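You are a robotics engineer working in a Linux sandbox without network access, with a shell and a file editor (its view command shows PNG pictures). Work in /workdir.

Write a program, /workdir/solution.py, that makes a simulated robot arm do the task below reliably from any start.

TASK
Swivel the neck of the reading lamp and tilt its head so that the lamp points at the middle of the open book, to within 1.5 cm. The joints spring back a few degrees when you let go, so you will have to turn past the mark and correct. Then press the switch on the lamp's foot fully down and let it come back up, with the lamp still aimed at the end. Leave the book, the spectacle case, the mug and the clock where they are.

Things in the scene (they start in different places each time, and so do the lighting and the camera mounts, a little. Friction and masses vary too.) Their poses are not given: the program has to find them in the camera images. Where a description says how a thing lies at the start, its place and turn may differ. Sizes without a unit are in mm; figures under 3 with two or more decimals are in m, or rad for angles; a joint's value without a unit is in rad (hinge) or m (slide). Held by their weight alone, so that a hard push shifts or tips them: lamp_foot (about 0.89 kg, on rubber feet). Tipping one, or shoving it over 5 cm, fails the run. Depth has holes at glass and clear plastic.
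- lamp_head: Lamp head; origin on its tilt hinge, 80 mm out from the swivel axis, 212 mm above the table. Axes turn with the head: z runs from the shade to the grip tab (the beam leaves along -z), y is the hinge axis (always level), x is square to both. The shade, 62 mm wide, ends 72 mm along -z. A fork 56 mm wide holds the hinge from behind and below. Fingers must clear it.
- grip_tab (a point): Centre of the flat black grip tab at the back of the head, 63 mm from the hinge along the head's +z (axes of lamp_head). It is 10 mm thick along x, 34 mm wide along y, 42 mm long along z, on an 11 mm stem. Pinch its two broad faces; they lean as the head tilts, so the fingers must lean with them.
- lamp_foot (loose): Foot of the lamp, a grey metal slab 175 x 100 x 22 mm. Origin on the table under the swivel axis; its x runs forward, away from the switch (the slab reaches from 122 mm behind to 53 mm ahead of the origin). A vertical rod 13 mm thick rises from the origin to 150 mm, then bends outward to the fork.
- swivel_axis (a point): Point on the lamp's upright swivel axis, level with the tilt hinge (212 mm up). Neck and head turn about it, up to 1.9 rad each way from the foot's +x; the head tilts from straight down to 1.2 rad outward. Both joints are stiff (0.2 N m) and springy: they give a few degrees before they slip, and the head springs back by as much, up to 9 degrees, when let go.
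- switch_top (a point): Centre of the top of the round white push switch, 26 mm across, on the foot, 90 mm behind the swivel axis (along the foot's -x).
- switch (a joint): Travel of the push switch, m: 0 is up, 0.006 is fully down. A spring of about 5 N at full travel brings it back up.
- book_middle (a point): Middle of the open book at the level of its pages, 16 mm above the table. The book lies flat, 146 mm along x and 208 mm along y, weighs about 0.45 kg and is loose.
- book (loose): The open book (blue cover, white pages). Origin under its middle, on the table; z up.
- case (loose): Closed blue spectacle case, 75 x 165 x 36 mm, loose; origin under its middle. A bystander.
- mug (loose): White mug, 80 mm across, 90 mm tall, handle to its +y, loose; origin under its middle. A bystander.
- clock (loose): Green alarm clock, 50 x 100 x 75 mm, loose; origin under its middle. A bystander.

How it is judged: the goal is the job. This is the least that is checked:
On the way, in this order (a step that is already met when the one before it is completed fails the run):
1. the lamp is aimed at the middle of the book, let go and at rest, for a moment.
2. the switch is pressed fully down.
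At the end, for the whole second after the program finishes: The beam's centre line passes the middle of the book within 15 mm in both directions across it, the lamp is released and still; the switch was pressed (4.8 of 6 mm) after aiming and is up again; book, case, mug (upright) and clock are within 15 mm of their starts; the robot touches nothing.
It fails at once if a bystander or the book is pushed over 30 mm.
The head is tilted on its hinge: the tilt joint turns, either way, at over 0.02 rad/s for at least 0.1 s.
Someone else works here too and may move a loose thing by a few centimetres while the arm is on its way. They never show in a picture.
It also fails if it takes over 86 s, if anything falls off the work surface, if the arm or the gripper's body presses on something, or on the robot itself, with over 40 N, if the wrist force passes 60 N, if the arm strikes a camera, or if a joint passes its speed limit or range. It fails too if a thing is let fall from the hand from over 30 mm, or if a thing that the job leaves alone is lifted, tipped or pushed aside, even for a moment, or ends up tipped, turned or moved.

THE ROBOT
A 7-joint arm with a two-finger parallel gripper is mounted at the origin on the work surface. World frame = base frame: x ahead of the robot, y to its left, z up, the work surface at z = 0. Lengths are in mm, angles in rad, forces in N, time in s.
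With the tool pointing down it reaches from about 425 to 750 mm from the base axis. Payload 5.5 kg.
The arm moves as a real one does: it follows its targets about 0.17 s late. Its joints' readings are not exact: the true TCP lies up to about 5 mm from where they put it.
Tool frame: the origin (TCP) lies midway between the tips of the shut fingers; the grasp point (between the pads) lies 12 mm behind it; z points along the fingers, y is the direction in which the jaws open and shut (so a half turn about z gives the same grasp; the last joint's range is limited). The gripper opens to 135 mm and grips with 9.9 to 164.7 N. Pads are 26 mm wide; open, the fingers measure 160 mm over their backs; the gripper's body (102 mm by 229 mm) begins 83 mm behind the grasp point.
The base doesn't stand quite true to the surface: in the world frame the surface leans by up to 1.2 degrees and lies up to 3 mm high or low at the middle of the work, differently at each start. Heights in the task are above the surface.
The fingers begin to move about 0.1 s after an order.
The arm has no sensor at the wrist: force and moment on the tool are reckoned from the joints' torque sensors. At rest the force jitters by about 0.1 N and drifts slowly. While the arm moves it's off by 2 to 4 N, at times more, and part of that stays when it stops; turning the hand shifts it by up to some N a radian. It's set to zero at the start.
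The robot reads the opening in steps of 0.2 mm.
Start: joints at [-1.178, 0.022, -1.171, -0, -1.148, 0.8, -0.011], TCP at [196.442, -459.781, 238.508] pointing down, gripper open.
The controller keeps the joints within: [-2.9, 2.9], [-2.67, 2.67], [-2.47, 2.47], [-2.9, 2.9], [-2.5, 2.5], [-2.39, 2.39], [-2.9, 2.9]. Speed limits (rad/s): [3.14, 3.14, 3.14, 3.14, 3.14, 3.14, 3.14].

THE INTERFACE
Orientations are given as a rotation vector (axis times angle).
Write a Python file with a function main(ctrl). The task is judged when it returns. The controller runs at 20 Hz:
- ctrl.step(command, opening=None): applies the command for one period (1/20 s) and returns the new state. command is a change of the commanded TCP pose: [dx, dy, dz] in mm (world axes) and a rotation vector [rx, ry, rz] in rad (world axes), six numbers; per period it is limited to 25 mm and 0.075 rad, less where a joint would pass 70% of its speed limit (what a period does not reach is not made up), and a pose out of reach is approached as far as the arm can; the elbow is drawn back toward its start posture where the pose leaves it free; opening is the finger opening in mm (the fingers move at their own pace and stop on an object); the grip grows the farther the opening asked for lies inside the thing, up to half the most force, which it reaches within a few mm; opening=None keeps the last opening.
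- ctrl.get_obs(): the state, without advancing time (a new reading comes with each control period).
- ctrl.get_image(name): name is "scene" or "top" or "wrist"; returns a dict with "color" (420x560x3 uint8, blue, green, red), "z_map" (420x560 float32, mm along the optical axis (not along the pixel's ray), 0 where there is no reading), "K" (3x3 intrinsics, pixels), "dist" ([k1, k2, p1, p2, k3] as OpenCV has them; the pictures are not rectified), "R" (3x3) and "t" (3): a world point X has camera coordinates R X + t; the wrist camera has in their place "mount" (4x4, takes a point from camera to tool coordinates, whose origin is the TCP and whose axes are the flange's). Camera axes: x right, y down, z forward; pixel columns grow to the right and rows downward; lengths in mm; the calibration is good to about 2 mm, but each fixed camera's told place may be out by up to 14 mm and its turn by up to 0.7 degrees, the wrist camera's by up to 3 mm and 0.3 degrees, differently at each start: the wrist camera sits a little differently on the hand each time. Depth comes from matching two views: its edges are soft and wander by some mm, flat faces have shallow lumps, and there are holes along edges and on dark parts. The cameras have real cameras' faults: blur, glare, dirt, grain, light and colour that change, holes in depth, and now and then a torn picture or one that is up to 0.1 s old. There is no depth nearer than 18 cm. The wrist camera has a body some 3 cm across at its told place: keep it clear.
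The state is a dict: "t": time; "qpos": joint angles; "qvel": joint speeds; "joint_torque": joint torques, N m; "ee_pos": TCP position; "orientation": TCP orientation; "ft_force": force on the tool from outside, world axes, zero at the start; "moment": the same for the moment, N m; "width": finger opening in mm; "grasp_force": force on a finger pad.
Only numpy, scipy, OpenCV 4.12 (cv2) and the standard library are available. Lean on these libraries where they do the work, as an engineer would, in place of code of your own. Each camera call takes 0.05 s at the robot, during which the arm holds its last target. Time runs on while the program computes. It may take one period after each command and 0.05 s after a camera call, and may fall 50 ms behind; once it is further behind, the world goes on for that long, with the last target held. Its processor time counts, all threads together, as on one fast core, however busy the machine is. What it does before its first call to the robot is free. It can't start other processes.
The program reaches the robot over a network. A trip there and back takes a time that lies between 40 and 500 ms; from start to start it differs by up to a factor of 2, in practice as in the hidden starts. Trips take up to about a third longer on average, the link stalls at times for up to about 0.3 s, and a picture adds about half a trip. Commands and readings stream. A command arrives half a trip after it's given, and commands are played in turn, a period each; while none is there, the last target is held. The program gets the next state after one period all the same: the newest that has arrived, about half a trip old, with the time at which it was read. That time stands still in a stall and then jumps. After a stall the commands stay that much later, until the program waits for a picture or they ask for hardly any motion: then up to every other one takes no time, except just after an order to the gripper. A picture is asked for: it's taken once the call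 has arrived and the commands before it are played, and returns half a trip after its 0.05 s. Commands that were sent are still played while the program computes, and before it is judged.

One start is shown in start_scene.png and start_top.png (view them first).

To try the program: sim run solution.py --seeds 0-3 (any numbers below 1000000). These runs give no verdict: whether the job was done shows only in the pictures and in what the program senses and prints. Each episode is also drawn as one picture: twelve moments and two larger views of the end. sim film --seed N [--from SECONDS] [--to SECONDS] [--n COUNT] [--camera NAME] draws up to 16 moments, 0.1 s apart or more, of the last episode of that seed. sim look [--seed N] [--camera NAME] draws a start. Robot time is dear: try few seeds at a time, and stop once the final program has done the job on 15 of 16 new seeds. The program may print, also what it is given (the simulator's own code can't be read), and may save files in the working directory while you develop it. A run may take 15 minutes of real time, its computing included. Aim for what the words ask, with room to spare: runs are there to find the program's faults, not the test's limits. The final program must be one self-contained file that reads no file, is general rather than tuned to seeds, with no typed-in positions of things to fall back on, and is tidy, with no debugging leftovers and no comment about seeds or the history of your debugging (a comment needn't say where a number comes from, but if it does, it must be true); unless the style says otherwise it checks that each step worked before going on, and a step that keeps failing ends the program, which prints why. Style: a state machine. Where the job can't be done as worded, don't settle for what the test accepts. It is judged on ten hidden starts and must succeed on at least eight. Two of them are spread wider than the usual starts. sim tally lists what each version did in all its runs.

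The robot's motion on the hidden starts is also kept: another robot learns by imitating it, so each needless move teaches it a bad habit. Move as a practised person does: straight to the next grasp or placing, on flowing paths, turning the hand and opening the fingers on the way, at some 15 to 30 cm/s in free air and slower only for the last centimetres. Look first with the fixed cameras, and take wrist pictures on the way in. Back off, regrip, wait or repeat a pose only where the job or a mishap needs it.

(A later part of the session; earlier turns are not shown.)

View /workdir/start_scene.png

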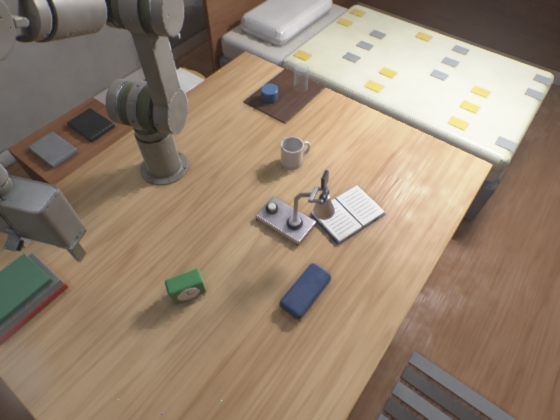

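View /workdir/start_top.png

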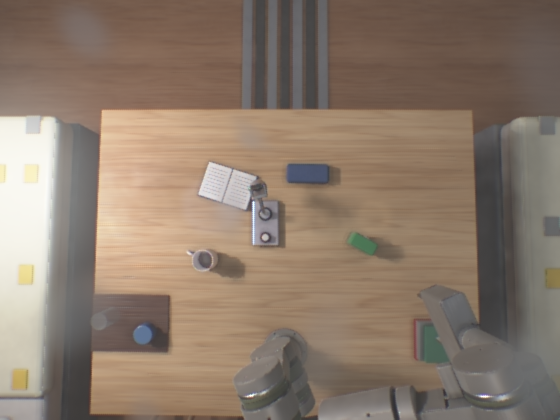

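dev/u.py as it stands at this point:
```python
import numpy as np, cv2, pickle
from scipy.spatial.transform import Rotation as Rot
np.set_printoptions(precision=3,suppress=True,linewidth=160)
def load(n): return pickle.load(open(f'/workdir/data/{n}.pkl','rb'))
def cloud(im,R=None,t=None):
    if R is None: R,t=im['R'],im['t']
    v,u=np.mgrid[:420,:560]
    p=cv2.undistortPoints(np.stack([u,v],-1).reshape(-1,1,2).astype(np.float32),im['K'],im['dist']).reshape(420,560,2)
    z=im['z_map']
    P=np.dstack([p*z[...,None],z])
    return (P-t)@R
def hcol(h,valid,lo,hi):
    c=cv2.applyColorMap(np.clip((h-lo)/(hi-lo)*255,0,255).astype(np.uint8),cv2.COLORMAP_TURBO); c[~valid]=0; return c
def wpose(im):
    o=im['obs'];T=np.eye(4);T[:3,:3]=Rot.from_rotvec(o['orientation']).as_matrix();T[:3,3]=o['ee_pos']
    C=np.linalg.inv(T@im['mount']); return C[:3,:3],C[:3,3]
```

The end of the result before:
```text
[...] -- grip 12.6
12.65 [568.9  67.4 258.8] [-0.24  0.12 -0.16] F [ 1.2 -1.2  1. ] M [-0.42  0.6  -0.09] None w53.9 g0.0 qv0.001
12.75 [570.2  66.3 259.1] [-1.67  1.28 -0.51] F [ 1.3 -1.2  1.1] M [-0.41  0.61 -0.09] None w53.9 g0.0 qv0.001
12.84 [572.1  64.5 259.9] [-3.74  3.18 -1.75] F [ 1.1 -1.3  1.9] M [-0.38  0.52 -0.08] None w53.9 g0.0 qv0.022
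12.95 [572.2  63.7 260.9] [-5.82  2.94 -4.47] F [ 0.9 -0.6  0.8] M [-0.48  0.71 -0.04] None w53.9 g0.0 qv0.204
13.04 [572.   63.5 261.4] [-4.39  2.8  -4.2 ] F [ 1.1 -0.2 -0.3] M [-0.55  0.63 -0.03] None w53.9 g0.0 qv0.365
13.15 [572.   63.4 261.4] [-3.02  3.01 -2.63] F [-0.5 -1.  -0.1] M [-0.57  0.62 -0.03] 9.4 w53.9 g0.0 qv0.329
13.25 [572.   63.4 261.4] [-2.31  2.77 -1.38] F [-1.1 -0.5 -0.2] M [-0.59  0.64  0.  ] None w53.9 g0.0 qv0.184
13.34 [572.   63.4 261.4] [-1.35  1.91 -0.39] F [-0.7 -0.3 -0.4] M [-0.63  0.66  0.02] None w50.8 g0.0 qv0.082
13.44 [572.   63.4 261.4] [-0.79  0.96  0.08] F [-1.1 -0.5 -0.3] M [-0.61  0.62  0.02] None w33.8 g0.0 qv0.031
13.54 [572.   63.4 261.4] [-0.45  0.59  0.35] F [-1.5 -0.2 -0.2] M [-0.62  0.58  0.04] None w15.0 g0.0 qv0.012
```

```bash
cd /workdir/dev; cat > id.py <<'E'
from u import *
AX=np.array([(0,0,1),(0,1,0),(0,-1,0),(0,0,1),(0,-1,0),(0,1,0),(0,0,1)],float)
LK=np.array([(0,21.19,278.52),(0,0,313.83),(0,0,424.68),(0,-15.5,0),(0,0,136.71),(0,0,414.99),(0,0,0)])
def fk(q):
    R=np.eye(3);p=np.zeros(3);A=[];P=[];Rs=[]
    for a,l,x in zip(AX,LK,q):
        A.append(R@a);P.append(p);R=R@cv2.Rodrigues(a*x)[0];p=p+R@l;Rs.append(R)
    A=np.array(A);return p,R,np.vstack([np.cross(A,p-np.array(P)).T,A.T]),A,Rs
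def greg(q):
    _,_,_,A,Rs=fk(q);Y=np.zeros((7,21))
    for j in range(7):
        for k in range(j,7): Y[j,3*k:3*k+3]=np.cross(A[j],Rs[k].T)[:,2]
    return Y
if __name__=='__main__':
  import sys
  seeds=sys.argv[1].split(',');rows=[];y=[]
  for i,s in enumerate(seeds):
    L=load('r'+s)
    for _,_,o in L['steps']:
        if o['grasp_force']>0: continue
        Y=greg(o['qpos'])
        for j in range(7):
            if abs(o['qvel'][j])>.015:
                f=np.zeros(7*len(seeds)+7);f[7*i+j]=np.sign(o['qvel'][j]);f[-7+j]=o['qvel'][j];rows.append(np.r_[Y[j],f]);y.append(o['joint_torque'][j])
  x=np.linalg.lstsq(np.array(rows),y,rcond=1e-4)[0];print(x[:21].reshape(7,3),'\nfric\n',x[21:].reshape(-1,7),np.std(np.array(rows)@x-y));np.save('grav.npy',x[:21])
  # null space law
  for s in seeds[:3]:
    L=load('r'+s);m=L['marks'];q0=L['steps'][0][2]['qpos'];print(s,abs(fk(q0)[0]-L['steps'][0][2]['ee_pos']).max())
    for _,_,o in L['steps'][m[3][1]:m[6][1]:4]:
        q=o['qpos'];n=np.linalg.svd(fk(q)[2])[2][-1];n*=np.sign(n[4])
        print('%.2f'%o['t'],'v',o['qvel'].round(2),'phi',(o['joint_torque']-greg(q)@x[:21]).round(0),'n.v %.3f n.dq %.3f'%(n@o['qvel'],n@(q0-q)),o['grasp_force']>0)
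    print(n)
E
python3 id.py 0,2,3,1,4
```

```text
[[-0.     0.     0.   ]
 [ 0.414 -0.    53.445]
 [-3.251 -0.    20.53 ]
 [-2.88  -0.332 20.53 ]
 [ 0.803 -0.332  6.407]
 [-0.209 -0.332  2.463]
 [-0.117 -0.518  2.463]] 
fric
 [[11.574 30.19  15.655  7.992  5.855  5.159  0.944]
 [11.595 30.879 16.403  8.216  5.597  4.789  0.862]
 [11.664 31.219 16.036  7.812  5.551  4.841  0.892]
 [11.43  31.204 16.486  8.471  5.659  4.752  1.053]
 [11.811 32.196 16.629  8.274  5.567  4.67   0.943]
 [ 3.677  7.462  6.449  6.     5.189  1.719  0.461]] 1.6232531160408308
0 8.526512829121202e-14
3.65 v [ 0.  0. -0. -0.  0. -0.  0.] phi [ 11.  30. -15.  -9.   5.  -5.   1.] n.v 0.001 n.dq 0.003 False
3.86 v [ 0.   -0.   -0.03 -0.    0.   -0.02 -0.  ] phi [  7.  19. -17.  -8.   4.  -5.   1.] n.v 0.002 n.dq 0.003 False
4.06 v [-0.04 -0.06 -0.23  0.   -0.   -0.18  0.  ] phi [-13. -32. -18.   2.  -2.  -5.   0.] n.v 0.006 n.dq 0.002 False
4.26 v [-0.04 -0.03 -0.29  0.06  0.   -0.24 -0.  ] phi [-11. -30. -18.   8.   1.  -5.   1.] n.v -0.015 n.dq 0.004 False
4.46 v [-0.02 -0.   -0.24  0.02  0.06 -0.21  0.01] phi [-11. -24. -16.   7.   5.  -5.   1.] n.v 0.013 n.dq 0.006 False
4.66 v [-0.01  0.   -0.07  0.01  0.02 -0.06  0.  ] phi [-11.  -7. -15.   7.   5.  -5.   1.] n.v 0.007 n.dq 0.006 False
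4.86 v [-0.   -0.   -0.01  0.    0.   -0.01  0.  ] phi [-11.   6. -16.   7.   5.  -5.   1.] n.v 0.002 n.dq 0.005 False
5.05 v [-0.   -0.    0.   -0.    0.01 -0.01  0.  ] phi [-11.  18. -17.   8.   5.  -4.   1.] n.v -0.002 n.dq 0.005 True
5.24 v [ 0. -0.  0. -0. -0.  0. -0.] phi [-12.  27. -19.   8.   5.  -4.   1.] n.v -0.000 n.dq 0.005 True
5.46 v [-0.04 -0.13 -0.16  0.07 -0.   -0.15 -0.24] phi [-11. -30. -27.  10.  -2.  -2.  -1.] n.v 0.006 n.dq 0.006 True
5.66 v [-0.15 -0.33 -0.36  0.22 -0.04 -0.29 -0.57] phi [-12. -29. -25.  11. -10.  -3.  -1.] n.v 0.001 n.dq 0.002 True
5.86 v [-0.25 -0.34 -0.36  0.32 -0.05 -0.27 -0.7 ] phi [-13. -28. -25.  11. -10.  -2.  -2.] n.v 0.004 n.dq -0.000 True
6.06 v [-0.37 -0.3  -0.35  0.44 -0.05 -0.22 -0.83] phi [-14. -26. -25.  11. -10.  -2.  -2.] n.v 0.004 n.dq -0.007 True
6.26 v [-0.48 -0.24 -0.31  0.53 -0.06 -0.13 -0.93] phi [-14. -24. -26.  10. -10.  -2.  -2.] n.v 0.004 n.dq -0.018 True
6.46 v [-0.55 -0.14 -0.26  0.59 -0.07 -0.03 -0.99] phi [-15. -21. -27.   9. -10.  -1.  -2.] n.v 0.004 n.dq -0.029 True
6.65 v [-0.56 -0.03 -0.21  0.57 -0.09  0.   -0.99] phi [-15. -21. -24.   7.  -8.   5.  -2.] n.v -0.051 n.dq -0.033 True
6.85 v [-0.52  0.06 -0.13  0.5  -0.09  0.18 -0.96] phi [-15.  37. -20.   9.  -5.   4.  -2.] n.v 0.014 n.dq -0.037 True
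7.06 v [-0.39  0.2  -0.04  0.38 -0.06  0.21 -0.78] phi [-12.  35. -19.   6.  -5.   4.  -2.] n.v 0.000 n.dq -0.039 True
7.25 v [-0.13  0.09  0.    0.12 -0.02  0.08 -0.27] phi [-11.  30. -19.   4.  -4.   4.  -1.] n.v -0.004 n.dq -0.040 True
7.46 v [-0.01  0.01  0.    0.01 -0.01  0.01 -0.04] phi [-13.  32. -18.   6.  -5.   4.  -1.] n.v -0.004 n.dq -0.039 True
7.66 v [-0.  0.  0.  0. -0. -0. -0.] phi [-13.  33. -17.   5.  -5.   4.  -1.] n.v -0.002 n.dq -0.039 True
7.86 v [-0.    0.    0.   -0.    0.01 -0.01 -0.04] phi [-12.  31. -16.   5.  -5.   4.  -1.] n.v -0.003 n.dq -0.038 True
8.05 v [-0.    0.01  0.   -0.   -0.02  0.03 -0.01] phi [-12.  31. -14.   3.  -5.   5.  -1.] n.v 0.001 n.dq -0.038 False
[ 0.063 -0.252 -0.281 -0.009  0.684  0.621  0.026]
2 1.7053025658242404e-13
3.96 v [ 0.  0.  0. -0.  0. -0. -0.] phi [12. 32. 16. -8.  6. -5.  1.] n.v 0.000 n.dq 0.004 False
4.17 v [ 0.    0.   -0.   -0.   -0.   -0.02  0.  ] phi [10. 16.  6. -8.  4. -5.  1.] n.v -0.010 n.dq 0.004 False
4.38 v [-0.04 -0.17 -0.33 -0.   -0.08 -0.24  0.01] phi [-13. -32. -20.   2.  -8.  -5.   1.] n.v -0.002 n.dq 0.003 False
4.58 v [-0.04 -0.1  -0.36  0.04 -0.01 -0.3   0.01] phi [-12. -29. -19.   8.  -6.  -5.   1.] n.v 0.001 n.dq 0.002 False
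4.73 v [-0.03 -0.04 -0.32  0.03 -0.   -0.28  0.01] phi [-12. -30. -17.   7.  -2.  -5.   1.] n.v -0.016 n.dq 0.003 False
4.98 v [-0.02 -0.02 -0.11  0.03  0.03 -0.08  0.  ] phi [-11. -33. -14.   7.   6.  -5.   1.] n.v 0.019 n.dq 0.006 False
5.16 v [-0.01 -0.01 -0.04  0.01  0.01 -0.03  0.  ] phi [-11. -31. -16.   7.   6.  -5.   1.] n.v 0.006 n.dq 0.004 False
5.36 v [-0.   -0.   -0.01  0.    0.   -0.    0.  ] phi [-11. -30. -16.   7.   6.  -5.   1.] n.v 0.003 n.dq 0.003 False
5.58 v [-0. -0. -0. -0.  0.  0.  0.] phi [-11. -30. -16.   7.   6.  -5.   1.] n.v 0.002 n.dq 0.003 True
5.78 v [ 0.  0. -0. -0. -0. -0. -0.] phi [-11. -30. -17.   8.   6.  -5.   1.] n.v -0.000 n.dq 0.003 True
5.98 v [-0.   -0.03 -0.04  0.01 -0.   -0.04  0.  ] phi [-11. -31. -18.   9.   4.  -5.  -1.] n.v -0.002 n.dq 0.002 True
6.18 v [-0.02 -0.16 -0.18  0.06 -0.   -0.15 -0.31] phi [-11. -37. -16.   9.  -2.  -7.  -1.] n.v 0.022 n.dq 0.001 True
6.38 v [-0.08 -0.27 -0.29  0.15 -0.04 -0.26 -0.54] phi [-10. -37. -16.  10.  -4.  -7.  -2.] n.v -0.002 n.dq -0.000 True
6.58 v [-0.15 -0.29 -0.31  0.22 -0.04 -0.26 -0.65] phi [-11. -36. -16.  10.  -5.  -6.  -2.] n.v 0.001 n.dq -0.000 True
6.77 v [-0.22 -0.27 -0.3   0.3  -0.04 -0.23 -0.72] phi [-12. -35. -17.  11.  -6.  -6.  -2.] n.v 0.001 n.dq -0.003 True
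6.97 v [-0.3  -0.23 -0.27  0.38 -0.05 -0.17 -0.8 ] phi [-13. -32. -19.  11.  -6.  -5.  -2.] n.v 0.002 n.dq -0.010 True
7.17 v [-0.37 -0.17 -0.23  0.45 -0.05 -0.1  -0.87] phi [-13. -29. -20.  11.  -7.  -4.  -2.] n.v 0.004 n.dq -0.018 True
7.38 v [-0.42 -0.1  -0.19  0.48 -0.06 -0.02 -0.91] phi [-14. -26. -22.   9.  -8.  -3.  -2.] n.v 0.004 n.dq -0.028 True
7.58 v [-0.43 -0.01 -0.14  0.48 -0.07  0.   -0.91] phi [-14. -25. -21.   9.  -7.   3.  -2.] n.v -0.039 n.dq -0.032 True
7.78 v [-0.39  0.05 -0.08  0.41 -0.07  0.14 -0.85] phi [-13.  33. -16.   9.  -5.   4.  -2.] n.v 0.012 n.dq -0.036 True
7.97 v [-0.24  0.08 -0.03  0.25 -0.04  0.11 -0.53] phi [-11.  30. -17.   6.  -6.   5.  -2.] n.v 0.000 n.dq -0.038 True
8.18 v [-0.06  0.02 -0.02  0.07 -0.02  0.02 -0.15] phi [-12.  32. -22.   3.  -7.   6.  -1.] n.v -0.001 n.dq -0.039 True
8.38 v [-0.01 -0.   -0.02  0.01 -0.    0.   -0.02] phi [-13.  24. -25.   2.  -9.   5.  -1.] n.v 0.005 n.dq -0.039 True
8.58 v [-0.    0.   -0.02  0.   -0.01 -0.   -0.  ] phi [-11.  20. -17.   1.  -7.   5.  -1.] n.v -0.004 n.dq -0.040 True
[ 0.059 -0.241 -0.298 -0.013  0.69   0.611  0.013]
3 1.7053025658242404e-13
4.13 v [-0.  0.  0.  0.  0.  0.  0.] phi [12. 31. 17.  8.  6.  4. -1.] n.v 0.001 n.dq 0.011 False
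4.33 v [ 0. -0. -0.  0. -0. -0.  0.] phi [13. 26. 14.  8.  5.  4. -1.] n.v -0.000 n.dq 0.011 False
4.53 v [ 0.05 -0.11 -0.25  0.02 -0.01 -0.21  0.07] phi [ 13. -36. -18.   9.  -7.  -7.   1.] n.v 0.023 n.dq 0.005 False
4.72 v [ 0.02 -0.13 -0.39  0.03 -0.03 -0.33  0.01] phi [ 11. -30. -18.   8.  -6.  -5.   1.] n.v 0.000 n.dq -0.001 False
4.92 v [ 0.   -0.07 -0.36  0.03  0.   -0.31 -0.  ] phi [  3. -32. -17.   8.  -5.  -5.  -0.] n.v -0.008 n.dq -0.005 False
5.12 v [ 0.   -0.04 -0.19  0.01  0.   -0.18 -0.02] phi [-13. -34. -14.   7.  -3.  -4.  -1.] n.v -0.014 n.dq -0.004 False
5.34 v [-0.02 -0.01 -0.03  0.    0.   -0.03 -0.  ] phi [-11. -32. -15.   7.  -3.  -4.  -1.] n.v -0.001 n.dq -0.003 False
5.54 v [-0.01 -0.   -0.    0.    0.   -0.01 -0.  ] phi [-11. -31. -16.   7.  -4.  -4.  -1.] n.v -0.002 n.dq -0.003 True
5.74 v [-0. -0. -0.  0. -0. -0. -0.] phi [-12. -31. -17.   7.  -5.  -4.  -1.] n.v -0.001 n.dq -0.002 True
5.93 v [-0.   -0.02 -0.02 -0.    0.   -0.03 -0.  ] phi [-11. -32. -17.   6.  -8.  -4.  -1.] n.v -0.007 n.dq -0.002 True
6.13 v [ 0.   -0.15 -0.17 -0.   -0.03 -0.15  0.21] phi [ 12. -34. -21. -11.  -8.  -4.   1.] n.v -0.004 n.dq -0.001 True
6.34 v [ 0.13 -0.33 -0.37 -0.19 -0.06 -0.31  0.52] phi [ 13. -34. -22. -11.  -9.  -3.   1.] n.v -0.002 n.dq 0.005 True
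6.54 v [ 0.24 -0.35 -0.4  -0.3  -0.06 -0.31  0.69] phi [ 13. -31. -23. -12.  -9.  -3.   1.] n.v -0.001 n.dq 0.017 True
6.73 v [ 0.33 -0.29 -0.36 -0.39 -0.06 -0.25  0.79] phi [ 13. -29. -23. -12.  -9.  -2.   1.] n.v 0.000 n.dq 0.031 True
6.92 v [ 0.41 -0.21 -0.32 -0.47 -0.06 -0.17  0.87] phi [ 13. -28. -22. -12.  -9.  -2.   1.] n.v 0.002 n.dq 0.047 True
7.14 v [ 0.47 -0.09 -0.24 -0.51 -0.06 -0.05  0.93] phi [ 14. -25. -23. -10.  -9.  -2.   1.] n.v 0.004 n.dq 0.065 True
7.32 v [ 0.47 -0.   -0.18 -0.5  -0.07  0.    0.93] phi [ 14. -16. -20. -10.  -8.   0.   1.] n.v -0.018 n.dq 0.079 True
7.54 v [ 0.32  0.09 -0.06 -0.33 -0.04  0.1   0.65] phi [ 14.  30. -14. -12.  -4.   4.   2.] n.v 0.002 n.dq 0.094 True
7.74 v [ 0.32  0.21 -0.01 -0.33 -0.04  0.17  0.72] phi [ 13.  32. -14. -12.  -4.   5.   1.] n.v 0.001 n.dq 0.099 True
7.93 v [ 0.16  0.15 -0.   -0.18 -0.02  0.11  0.4 ] phi [12. 30. -2. -7. -6.  5.  1.] n.v 0.005 n.dq 0.100 True
8.13 v [ 0.04  0.04  0.   -0.04 -0.01  0.02  0.09] phi [12. 32.  6. -5. -6.  5.  1.] n.v -0.004 n.dq 0.099 True
8.33 v [ 0.01  0.01 -0.   -0.01 -0.    0.01  0.02] phi [13. 34. 10. -5. -6.  5.  1.] n.v 0.001 n.dq 0.099 True
8.54 v [ 0.01  0.02  0.02  0.   -0.    0.03  0.  ] phi [12. 30. 16. -8. -6.  5.  1.] n.v 0.005 n.dq 0.097 False
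[-0.055 -0.247 -0.306  0.008  0.688  0.608 -0.005]
```

```bash
cd /workdir/dev; cat > id2.py <<'E'
from id import *
from scipy.optimize import least_squares
from scipy.signal import lfilter
G=np.load('grav.npy');segs=[]
for s in '0 1 2 3 4'.split():
    L=load('r'+s);m=L['marks']
    for a,b in zip(m,m[1:]):
        if a[0]!='turn': continue
        st=L['steps'][a[1]:b[1]+3];q=st[2][2]['qpos'].copy();p,R=fk(q)[:2];Q=[]
        for d,_,o in st:
            p=p+d[:3];R=cv2.Rodrigues(d[3:])[0]@R
            for _ in range(3):
                pp,RR,J=fk(q)[:3];q=q+np.linalg.pinv(J)@np.r_[p-pp,Rot.from_matrix(R@RR.T).as_rotvec()]
            Q.append(q)
        t=np.array([o['t'] for *_,o in st]);qm=np.array([o['qpos'] for *_,o in st]);phi=np.array([o['joint_torque']-greg(o['qpos'])@G for *_,o in st])
        n=np.array([np.linalg.svd(fk(x)[2])[2][-1] for x in qm])
        segs.append((s,t-a[2],np.array(Q),qm,phi-phi[2],n))
def res(x,full=False):
    out=[]
    for i,(s,t,Q,qm,phi,n) in enumerate(segs):
        tt=np.arange(0,t[-1]+.5,.005);U=np.array([np.interp(tt,.05*np.arange(len(Q))+x[8+i],c) for c in (Q-Q[0]).T]);al=np.exp(-.005/x[7])
        Y=lfilter([1-al],[1,-al],U);Y=np.array([np.interp(t,tt,y) for y in Y]).T+Q[0]
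        e=(Y-qm-phi*x[:7]*1e-3);e=e-n*(n*e).sum(1)[:,None]*.8;out.append(e[2:]*1e3)
    return out if full else np.concatenate(out).ravel()
r=least_squares(res,np.r_[[.3]*7,.1,[.15]*len(segs)],loss='cauchy',f_scale=.5)
f=np.array([11.6,31,16.2,8.2,5.6,4.8,.95]);print('kp',1e3/r.x[:7],'slack mrad',f*r.x[:7],r.x[7:])
for sg,e in zip(segs,res(r.x,True)): print(sg[0],len(e),np.sqrt((e**2).mean(0)).round(2),e[-1].round(2))
E
python3 id2.py
```

```text
kp [3146.8   7313.936 4466.084 1903.007 1847.071  844.7    535.576] slack mrad [3.686 4.238 3.627 4.309 3.032 5.682 1.774] [0.109 0.228 0.228 0.225 0.216 0.203 0.272 0.296 0.211 0.231 0.301]
0 52 [1.75 1.44 1.89 1.87 1.31 1.13 1.93] [-3.19  2.09  1.99  3.24 -1.45  1.62 -2.74]
0 25 [4.47 4.54 0.51 3.79 1.76 5.11 2.46] [ 7.64 -8.08 -0.26 -7.08  3.74 -9.34  3.81]
1 55 [0.74 1.08 1.28 0.62 0.38 0.43 0.37] [-0.73  1.22  2.65 -1.03  0.32  0.43  0.52]
1 19 [0.38 2.69 2.44 0.96 0.6  3.22 0.24] [-0.25 -6.45 -5.4   1.47  0.74 -7.43 -0.27]
1 20 [3.41 3.26 3.93 3.83 1.03 3.03 1.88] [-6.74 -7.66 -8.65  7.81 -2.34 -6.72 -3.6 ]
2 54 [0.89 1.06 0.54 0.5  0.49 0.98 1.02] [-0.18  0.89  0.73 -1.03  0.34 -2.64  2.45]
2 22 [0.72 3.78 1.23 0.58 0.63 3.67 0.52] [-0.82 -7.68 -1.89  0.61  1.94 -8.01 -0.34]
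2 24 [2.98 2.79 2.71 3.29 0.75 2.27 1.92] [-5.75 -7.15 -6.81  7.38 -1.87 -5.93 -3.76]
3 51 [ 4.73  4.99  1.18  5.19  0.89  3.11 11.13] [-2.58 -0.29  1.35  2.06  1.11 -1.74 -1.39]
4 52 [0.8  1.03 0.54 0.44 0.36 0.51 0.44] [-0.39  1.73  0.72  0.44 -0.07 -0.05 -1.02]
```

```bash
cd /workdir/dev; cat > id3.py <<'E'
from id import *
import sys
from scipy.signal import lfilter
G=np.load('grav.npy');f=np.array([11.6,31,16.2,8.2,5.6,4.8,.95]);kp=f/np.array([3.7,4.2,3.7,4.2,3.3,5,1.8])
def show(s,i0,i1,d,tau=.109):
    L=load('r'+s);m=L['marks'];a=m[i0];st=L['steps'][a[1]:m[i1][1]];q=st[0][2]['qpos'].copy();p,R=fk(q)[:2];Q=[]
    for dd,_,o in st:
        p=p+dd[:3];R=cv2.Rodrigues(dd[3:])[0]@R
        for _ in range(3):
            pp,RR,J=fk(q)[:3];q=q+np.linalg.pinv(J)@np.r_[p-pp,Rot.from_matrix(R@RR.T).as_rotvec()]
        Q.append(q)
    Q=np.array(Q);t=np.array([o['t'] for *_,o in st])-a[2]
    tt=np.arange(0,t[-1]+.5,.005);U=np.array([np.interp(tt,.05*np.arange(len(Q))+d,c) for c in (Q-Q[0]).T]);al=np.exp(-.005/tau)
    Y=lfilter([1-al],[1,-al],U);Y=np.array([np.interp(t,tt,y) for y in Y]).T+Q[0]
    print('seed',s)
    for k,(dd,op,o) in list(enumerate(st))[::2]:
        ph=(o['joint_torque']-greg(o['qpos'])@G)/kp
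        print('%.2f'%o['t'],'cmd%.3f qv%.2f g%2.0f F%4.1f'%(np.linalg.norm(dd[3:]),abs(o['qvel']).max(),o['grasp_force'],np.linalg.norm(o['ft_force']-st[0][2]['ft_force'])),'phi',' '.join('%5.1f'%v for v in ph[:6]),' | I',' '.join('%5.1f'%v for v in (ph-1e3*(Y[k]-o['qpos']))))
show('0',7,10,.228);show('2',7,10,.27);show('4',3,6,.3)
E
python3 id3.py
```

```text
seed 0
8.59 cmd0.001 qv0.00 g 0 F 0.0 phi  -3.6   4.2  -0.8  -2.2  -3.2   5.1  | I  -4.2   4.3  -1.2  -1.6  -3.4   5.3  -2.9
8.70 cmd0.009 qv0.00 g 0 F 0.0 phi  -3.4   4.2  -0.4  -2.9  -3.2   4.9  | I  -4.1   4.3  -0.7  -2.4  -3.5   5.3  -3.0
8.79 cmd0.023 qv0.01 g 0 F 0.4 phi   0.4   3.7   1.2  -4.9  -2.7   4.3  | I  -0.4   3.9   0.8  -4.3  -3.1   4.7  -1.4
8.90 cmd0.028 qv0.31 g 0 F 0.6 phi   4.9  -0.6   3.7  -5.6   1.5  -1.1  | I   3.9   0.7   2.4  -8.0  -0.5   1.5   6.4
9.00 cmd0.016 qv0.58 g 0 F 1.8 phi   4.8  -4.9   3.8  -6.1   4.1  -6.5  | I   7.3  -0.3   3.2 -12.6  -1.0   1.4  14.8
9.10 cmd0.004 qv0.68 g 0 F 2.1 phi   3.9  -4.2   3.4  -4.9   3.5  -5.8  | I   8.0   0.7   2.9 -13.8  -1.5   1.0  17.9
9.19 cmd0.000 qv0.52 g 0 F 1.9 phi   3.2  -3.6   3.1  -3.3   3.6  -5.7  | I   5.9   2.0   2.6 -12.1  -1.7   2.0  13.6
9.29 cmd0.000 qv0.26 g 0 F 2.4 phi   3.1  -3.8   3.3  -2.8   4.0  -6.0  | I   3.1   3.0   2.3  -9.8  -1.7   3.2   7.4
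9.39 cmd0.000 qv0.11 g 0 F 3.0 phi   3.2  -3.9   3.5  -3.3   4.0  -5.8  | I   2.1   2.1   2.7  -7.9  -0.2   1.2   4.2
9.45 cmd0.000 qv0.06 g 0 F 3.0 phi   3.3  -3.9   3.5  -3.4   4.0  -5.9  | I   2.2   1.0   3.2  -6.9   1.0  -0.4   3.5
9.60 cmd0.000 qv0.02 g 1 F 1.9 phi   3.5  -3.9   3.3  -3.8   3.8  -5.6  | I   2.8  -1.5   4.0  -5.8   2.6  -2.2   2.3
9.69 cmd0.000 qv0.02 g33 F 3.5 phi   3.3  -3.6   2.7  -4.1   3.2  -4.9  | I   3.2  -2.3   4.1  -5.5   3.0  -2.8   1.8
9.80 cmd0.003 qv0.00 g38 F 2.0 phi   3.5  -3.9   3.0  -4.6   3.5  -5.2  | I   3.7  -3.2   4.5  -5.7   3.5  -3.2   1.8
9.89 cmd0.013 qv0.00 g37 F 2.1 phi   3.5  -3.9   2.9  -4.9   3.9  -5.3  | I   3.8  -3.4   4.4  -5.9   3.8  -3.2   1.6
10.00 cmd0.023 qv0.02 g37 F 2.0 phi   1.7  -0.9   3.7  -3.4   4.2  -3.3  | I   2.5  -1.5   4.6  -5.7   4.2  -2.2   0.6
10.09 cmd0.026 qv0.21 g36 F 8.1 phi  -4.3   4.7   4.5   0.3   4.6   3.5  | I  -1.2  -0.4   4.9  -4.7   4.6  -0.3  -0.0
10.20 cmd0.019 qv0.36 g37 F 4.7 phi  -4.5   5.0   3.3   4.6   3.6   5.2  | I   0.7  -1.1   4.6  -5.4   4.5  -0.9  -1.7
10.28 cmd0.008 qv0.44 g37 F 2.9 phi  -4.2   4.7   3.6   3.9   3.1   5.1  | I   1.4  -1.4   5.0  -5.8   4.5  -0.5  -1.4
10.40 cmd0.001 qv0.38 g37 F 3.4 phi  -3.9   4.3   3.3   3.4   2.9   4.9  | I   1.6  -1.7   4.6  -5.8   4.7  -0.7  -1.4
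10.50 cmd0.000 qv0.25 g37 F 3.5 phi  -4.0   4.2   3.0   3.7   2.7   4.8  | I   1.2  -1.3   4.6  -5.0   4.5  -0.3  -1.3
10.60 cmd0.000 qv0.11 g36 F 3.1 phi  -3.9   4.1   2.9   3.5   2.1   4.8  | I   0.1   0.4   4.7  -2.9   4.0   2.0  -2.6
10.69 cmd0.000 qv0.04 g37 F 3.6 phi  -3.8   4.3   2.9   3.4   1.4   5.2  | I  -1.2   2.0   4.5  -1.3   3.3   3.6  -2.6
10.80 cmd0.000 qv0.02 g37 F 4.4 phi  -3.8   4.4   2.7   3.3   0.7   5.4  | I  -2.3   3.0   4.2  -0.2   2.7   4.6  -2.7
10.90 cmd0.000 qv0.01 g37 F 5.1 phi  -3.9   4.4   2.6   3.1  -0.0   5.6  | I  -3.1   3.5   4.1   0.3   2.0   5.2  -2.5
11.00 cmd0.000 qv0.00 g37 F 5.3 phi  -3.9   4.5   2.6   3.1  -0.8   5.6  | I  -3.5   3.8   3.9   0.7   1.2   5.5  -2.2
11.10 cmd0.000 qv0.00 g37 F 5.4 phi  -3.9   4.5   2.5   3.1  -1.1   5.7  | I  -3.7   4.0   3.9   0.9   0.9   5.7  -2.3
11.19 cmd0.000 qv0.01 g 0 F 1.3 phi  -3.6   4.1   2.6   3.2  -1.7   4.5  | I  -3.6   4.0   3.8   0.9   0.2   5.3  -2.2
11.30 cmd0.000 qv0.00 g 0 F 1.1 phi  -3.6   4.2   2.6   3.3  -2.5   4.6  | I  -3.7   4.2   3.8   1.0  -0.6   5.8  -2.2
11.40 cmd0.000 qv0.00 g 0 F 1.2 phi  -3.5   4.2   2.6   3.3  -3.4   4.3  | I  -3.6   4.3   3.8   1.1  -1.5   5.4  -2.0
seed 2
9.29 cmd0.000 qv0.00 g 0 F 0.0 phi  -3.7   4.1  -4.0  -3.9  -3.4   5.3  | I  -4.1   3.7  -4.5  -3.6  -3.7   5.3  -2.7
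9.40 cmd0.006 qv0.00 g 0 F 0.3 phi  -3.6   4.1  -4.0  -3.9  -3.4   5.2  | I  -4.0   3.9  -4.5  -3.8  -3.7   5.4  -2.4
9.50 cmd0.021 qv0.01 g 0 F 0.7 phi  -0.5   4.3  -2.1  -4.3  -2.4   5.3  | I  -0.9   4.6  -2.6  -4.8  -2.7   5.6  -0.8
9.59 cmd0.028 qv0.24 g 0 F 2.2 phi   4.7   4.2   4.5  -5.2   2.5   5.0  | I   5.0   6.9   3.3  -8.4   1.6   5.4   7.0
9.62 cmd0.011 qv0.29 g 0 F 2.4 phi   4.7   4.1   4.6  -5.4   4.5   4.9  | I   6.5   7.8   3.9 -10.2   3.1   5.2  11.7
9.79 cmd0.001 qv0.46 g 0 F 2.7 phi   2.9   4.2   3.1  -3.1   3.0  -1.4  | I  15.7   5.0   5.6 -20.8   3.3   1.7  38.5
9.90 cmd0.000 qv0.40 g 0 F 3.0 phi   3.6   0.1   3.5  -4.6   3.4  -4.9  | I   4.1   3.1   0.1 -10.5   0.6   4.8  11.4
9.99 cmd0.000 qv0.29 g 0 F 2.5 phi   3.4  -3.7   3.6  -3.5   3.7  -5.5  | I  -0.2   3.3  -2.1  -5.2  -0.4   7.4   2.1
10.10 cmd0.000 qv0.12 g 0 F 3.0 phi   3.4  -4.3   3.8  -3.1   3.5  -5.1  | I   0.2   3.4  -1.6  -5.3   0.5   3.7   1.9
10.20 cmd0.000 qv0.05 g 0 F 2.9 phi   3.5  -4.1   3.6  -3.6   3.4  -5.1  | I   1.4   1.1   0.2  -4.9   2.0   0.6   1.9
10.30 cmd0.000 qv0.02 g 1 F 2.2 phi   3.5  -4.1   3.6  -3.7   3.4  -5.2  | I   2.3  -1.1   1.5  -4.3   2.8  -1.1   1.6
10.39 cmd0.000 qv0.01 g 1 F 1.8 phi   3.4  -4.0   3.4  -4.1   3.1  -4.7  | I   2.8  -2.5   2.2  -4.3   3.3  -1.9   1.6
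10.50 cmd0.000 qv0.01 g23 F 2.2 phi   3.4  -4.0   3.4  -4.5   3.1  -4.7  | I   3.3  -3.5   2.8  -4.3   3.9  -2.5   1.7
10.59 cmd0.003 qv0.00 g23 F 2.7 phi   3.5  -4.1   3.5  -4.7   3.4  -4.9  | I   3.5  -3.9   2.8  -4.5   4.1  -2.7   1.6
10.70 cmd0.009 qv0.01 g23 F 2.7 phi   3.4  -4.1   3.5  -4.9   3.7  -4.9  | I   3.5  -4.2   2.8  -4.7   4.4  -2.7   1.5
10.80 cmd0.016 qv0.02 g22 F 2.4 phi   3.6  -2.9   3.8  -4.6   3.3  -4.3  | I   3.3  -3.8   2.3  -4.8   4.3  -2.7   1.2
10.90 cmd0.018 qv0.10 g21 F10.4 phi   4.3   3.3   5.6  -4.2   5.1  -1.2  | I   2.2  -1.9   1.5  -3.2   5.0  -2.3  -0.4
11.00 cmd0.013 qv0.23 g21 F 9.8 phi   4.8   4.2   5.6  -4.6   5.4   4.7  | I  -0.4  -5.7  -1.8  -1.0   4.3  -3.2  -3.1
11.10 cmd0.006 qv0.35 g21 F 8.8 phi   4.7   4.1   5.4  -5.1   4.4   4.3  | I  -3.2  -6.8  -4.1   1.9   4.6  -3.8  -5.6
11.20 cmd0.001 qv0.38 g21 F 8.4 phi   3.9   4.0   5.0  -4.1   4.5   4.3  | I  -4.0  -7.0  -4.7   2.6   4.7  -4.0  -5.9
11.28 cmd0.000 qv0.31 g22 F 7.2 phi   3.4   3.8   4.5  -3.2   4.2   4.0  | I  -2.5  -5.8  -3.0   0.9   5.0  -3.3  -4.1
11.40 cmd0.000 qv0.16 g22 F 3.9 phi   3.2   3.8   3.7  -2.9   3.4   4.6  | I   1.2  -1.8   1.1  -2.5   5.5   0.7  -0.7
11.49 cmd0.000 qv0.08 g22 F 0.6 phi   3.4   4.0   3.2  -3.7   2.6   5.5  | I   3.4   1.0   3.3  -3.9   5.6   3.5   0.8
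11.58 cmd0.000 qv0.03 g24 F 3.0 phi   3.5   4.3   2.7  -4.5   1.8   6.5  | I   4.0   2.6   4.0  -4.4   5.2   5.3   1.5
11.70 cmd0.000 qv0.01 g26 F 5.5 phi   3.5   3.5   0.2  -5.0   0.4   7.0  | I   3.9   2.8   2.9  -4.5   4.3   6.6   1.8
11.80 cmd0.000 qv0.02 g 0 F 2.8 phi   3.7   2.6  -0.9  -4.7  -0.2   6.2  | I   3.9   3.0   3.1  -4.4   4.0   6.8   1.8
11.89 cmd0.000 qv0.01 g 0 F 1.2 phi   3.7   2.1  -2.6  -3.5  -1.2   4.7  | I   3.7   2.9   2.0  -4.6   3.1   7.1   2.0
11.99 cmd0.000 qv0.00 g 0 F 1.0 phi   3.8   1.6  -4.4  -3.6  -2.5   4.5  | I   3.6   2.6   0.4  -4.7   2.0   7.1   1.6
seed 4
3.64 cmd0.000 qv0.00 g 0 F 0.0 phi   3.4   4.4  -0.9  -4.7   3.3  -5.4  | I   3.3   3.7  -1.5  -4.7   3.0  -5.8   1.6
3.73 cmd0.002 qv0.00 g 0 F 0.2 phi   3.4   4.4  -1.3  -4.7   3.4  -5.4  | I   3.4   3.8  -1.9  -4.8   3.2  -5.9   1.9
3.84 cmd0.005 qv0.02 g 0 F 1.0 phi   3.4   4.9  -0.1  -4.7   3.6  -4.6  | I   3.5   5.1  -0.7  -4.9   3.8  -5.1   2.0
3.94 cmd0.007 qv0.12 g 0 F 1.3 phi   3.4   5.0   4.3  -4.9   4.2   0.9  | I   4.1  11.2   4.5  -5.4   7.1   0.1   3.2
3.97 cmd0.006 qv0.15 g 0 F 1.5 phi   3.4   5.2   4.2  -4.9   4.5   3.1  | I   4.4  13.8   5.7  -5.5   8.5   1.8   3.9
3.97 cmd0.005 qv0.15 g 0 F 1.5 phi   3.4   5.2   4.2  -4.9   4.5   3.1  | I   4.4  13.8   5.7  -5.5   8.5   1.8   3.9
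4.24 cmd0.004 qv0.08 g 0 F 0.9 phi   3.5   3.9   4.0  -4.7   3.1   4.6  | I   4.4  12.7   5.4  -5.3   7.9   4.8   3.7
4.34 cmd0.003 qv0.09 g 0 F 1.7 phi   3.5   5.4   2.8  -4.6   3.5   4.1  | I   3.3   0.8   6.8  -4.3   2.8   8.1  -0.5
4.44 cmd0.002 qv0.12 g 0 F 0.4 phi   3.3   4.7  -3.4  -4.9   3.3  -1.1  | I   2.8  -2.9   9.3  -4.4   1.9  11.5  -1.7
4.54 cmd0.000 qv0.15 g 0 F 1.0 phi   3.2   4.9  -4.2  -4.8   3.2  -6.7  | I   2.9  -2.0  15.8  -4.5   2.5  15.7  -1.7
4.64 cmd0.000 qv0.20 g 0 F 0.5 phi   3.3   4.6  -3.8  -4.9   3.3  -5.5  | I   3.2  -0.6  15.1  -4.6   2.9  14.2  -1.3
4.74 cmd0.000 qv0.18 g 0 F 1.2 phi   3.2   4.5  -3.6  -5.0   3.1  -5.2  | I   3.1   1.3   9.5  -4.8   3.3   9.4  -0.4
4.84 cmd0.000 qv0.12 g 0 F 0.5 phi   3.3   4.3  -3.3  -4.8   3.3  -5.2  | I   3.3   3.0   2.5  -4.8   4.1   3.2   0.9
4.93 cmd0.000 qv0.05 g 0 F 1.1 phi   3.2   4.4  -3.4  -5.0   3.2  -5.1  | I   3.2   4.2  -2.2  -5.1   4.5  -0.9   1.6
5.04 cmd0.000 qv0.02 g 0 F 0.8 phi   3.2   4.6  -3.6  -5.0   3.3  -5.1  | I   3.2   4.6  -4.4  -5.1   4.8  -3.0   1.9
5.14 cmd0.000 qv0.01 g 0 F 1.0 phi   3.1   4.6  -3.6  -5.0   3.3  -5.4  | I   3.2   4.6  -4.9  -5.2   4.9  -4.0   2.0
5.24 cmd0.000 qv0.01 g 0 F 1.3 phi   3.2   4.7  -3.8  -5.0   3.3  -5.0  | I   3.2   4.7  -5.2  -5.1   4.8  -4.2   2.0
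5.34 cmd0.000 qv0.00 g22 F 1.7 phi   3.2   4.8  -3.9  -5.0   3.3  -4.7  | I   3.2   4.7  -5.3  -5.2   4.9  -4.5   1.8
5.43 cmd0.003 qv0.00 g22 F 1.7 phi   3.1   4.9  -4.0  -4.9   3.2  -4.5  | I   3.2   4.8  -5.4  -5.2   4.7  -4.3   2.1
5.54 cmd0.010 qv0.00 g22 F 1.7 phi   3.2   4.9  -4.2  -4.9   3.0  -4.5  | I   3.2   4.9  -5.5  -5.1   4.6  -4.2   2.0
5.64 cmd0.019 qv0.02 g22 F 5.7 phi   3.2   3.7  -4.4  -4.8   2.6  -4.9  | I   3.3   3.9  -5.8  -5.0   4.4  -4.5   1.7
5.74 cmd0.026 qv0.09 g24 F14.7 phi   3.2  -2.5  -6.0  -3.9   0.6  -2.9  | I   3.3   0.6  -7.0  -4.7   3.5  -4.9   1.3
5.84 cmd0.029 qv0.18 g22 F16.3 phi   2.7  -3.5  -6.2  -1.6  -2.8  -3.0  | I   2.9   3.0  -7.1  -4.0   3.1  -7.2   1.1
5.94 cmd0.030 qv0.32 g22 F13.0 phi   0.6  -4.0  -5.8   3.5  -5.8  -4.9  | I   1.5   3.0  -7.7  -3.0   3.8  -7.9   0.4
6.04 cmd0.030 qv0.42 g22 F11.9 phi  -4.6  -4.0  -5.9   4.3  -5.6  -4.1  | I  -0.9   2.6  -8.5  -5.2   3.9  -7.8  -0.5
6.14 cmd0.030 qv0.51 g22 F10.8 phi  -4.2  -4.0  -5.8   4.4  -5.6  -3.8  | I   1.6   2.2  -8.9  -4.6   3.5  -8.0  -1.2
6.24 cmd0.030 qv0.56 g22 F11.2 phi  -4.1  -3.9  -5.9   4.7  -5.7  -3.4  | I   2.1   2.0  -9.4  -4.3   3.0  -8.0  -1.7
6.35 cmd0.030 qv0.61 g22 F10.3 phi  -3.8  -3.9  -5.7   5.2  -5.6  -3.1  | I   2.3   1.8  -9.5  -3.6   2.9  -8.2  -2.5
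6.44 cmd0.030 qv0.65 g22 F 9.1 phi  -4.1  -3.9  -5.6   5.2  -5.5  -3.1  | I   1.8   1.8  -9.4  -3.4   3.0  -8.4  -3.0
6.53 cmd0.030 qv0.70 g22 F 9.2 phi  -4.3  -3.8  -5.6   5.2  -5.7  -2.7  | I   1.4   1.9  -9.4  -3.1   2.9  -8.1  -3.4
6.64 cmd0.030 qv0.75 g22 F 9.8 phi  -4.1  -3.7  -5.6   5.6  -5.9  -2.2  | I   1.2   2.1  -9.2  -2.5   2.9  -7.8  -4.0
6.74 cmd0.030 qv0.80 g23 F10.8 phi  -4.2  -3.6  -5.7   5.4  -6.4  -1.4  | I   0.7   2.4  -9.0  -2.3   2.7  -7.0  -4.3
6.84 cmd0.030 qv0.85 g23 F11.9 phi  -4.5  -3.4  -5.9   5.2  -6.5  -1.0  | I   0.3   2.7  -8.9  -2.0   3.0  -6.6  -5.0
6.94 cmd0.030 qv0.88 g24 F12.3 phi  -4.4  -3.3  -5.9   5.1  -6.6  -0.9  | I   0.1   3.0  -8.5  -1.5   3.3  -6.2  -5.4
7.03 cmd0.029 qv0.91 g25 F12.8 phi  -4.4  -3.0  -6.0   4.8  -6.7  -0.7  | I  -0.1   3.4  -8.3  -1.2   3.7  -5.8  -5.6
7.12 cmd0.026 qv0.93 g26 F14.5 phi  -4.5  -2.8  -6.2   4.2  -7.0  -0.3  | I  -0.3   3.7  -8.1  -1.2   3.8  -5.0  -5.6
7.22 cmd0.019 qv0.94 g28 F16.0 phi  -4.6  -2.6  -6.3   3.6  -7.0   0.1  | I  -0.3   4.1  -7.9  -1.0   4.2  -4.1  -5.9
7.34 cmd0.010 qv0.90 g27 F14.3 phi  -4.5  -1.1  -5.7   2.7  -6.4   3.9  | I  -0.0   5.6  -7.2  -1.3   4.8  -2.4  -5.3
7.44 cmd0.003 qv0.79 g21 F 5.5 phi  -3.7   5.1  -4.3   3.5  -4.4   7.4  | I   1.0   7.7  -6.8  -1.5   5.6  -3.9  -4.3
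7.54 cmd0.000 qv0.59 g22 F 5.0 phi  -3.5   4.5  -4.2   3.0  -4.0   6.2  | I   1.7   4.3  -7.1  -2.9   5.4  -3.8  -2.7
7.64 cmd0.000 qv0.36 g22 F 4.7 phi  -3.4   4.2  -4.2   2.7  -3.9   6.0  | I   2.5   3.4  -7.2  -3.7   5.8  -3.7  -1.1
7.74 cmd0.000 qv0.18 g22 F 5.4 phi  -3.5   4.2  -4.3   2.6  -4.0   6.0  | I   3.1   3.2  -7.2  -4.3   6.0  -3.6   0.4
7.83 cmd0.000 qv0.08 g22 F 6.6 phi  -3.7   4.4  -4.5   2.6  -4.3   6.3  | I   3.4   3.1  -7.2  -4.8   6.2  -3.4   1.3
7.95 cmd0.000 qv0.03 g24 F 8.8 phi  -4.1   3.5  -4.9   2.2  -4.5   6.1  | I   3.8   2.4  -7.2  -5.5   6.5  -3.5   2.2
8.04 cmd0.000 qv0.02 g26 F11.0 phi  -4.2   2.6  -5.2   1.8  -4.8   5.3  | I   4.1   2.2  -7.0  -5.7   6.8  -3.7   2.5
8.14 cmd0.000 qv0.03 g 2 F 4.2 phi  -4.0   1.9  -5.1   1.6  -4.9   4.9  | I   4.4   2.5  -6.6  -5.7   6.9  -3.2   2.7
8.23 cmd0.000 qv0.03 g 0 F 4.9 phi  -3.8   1.5  -3.9   2.3  -4.1   6.3  | I   4.2   2.5  -6.8  -5.2   6.7  -1.5   2.4
8.34 cmd0.000 qv0.04 g 0 F 3.3 phi  -3.8   0.4  -3.7   4.6  -3.1   5.1  | I   2.5   1.6  -7.4  -3.0   4.7   1.3   0.9
```

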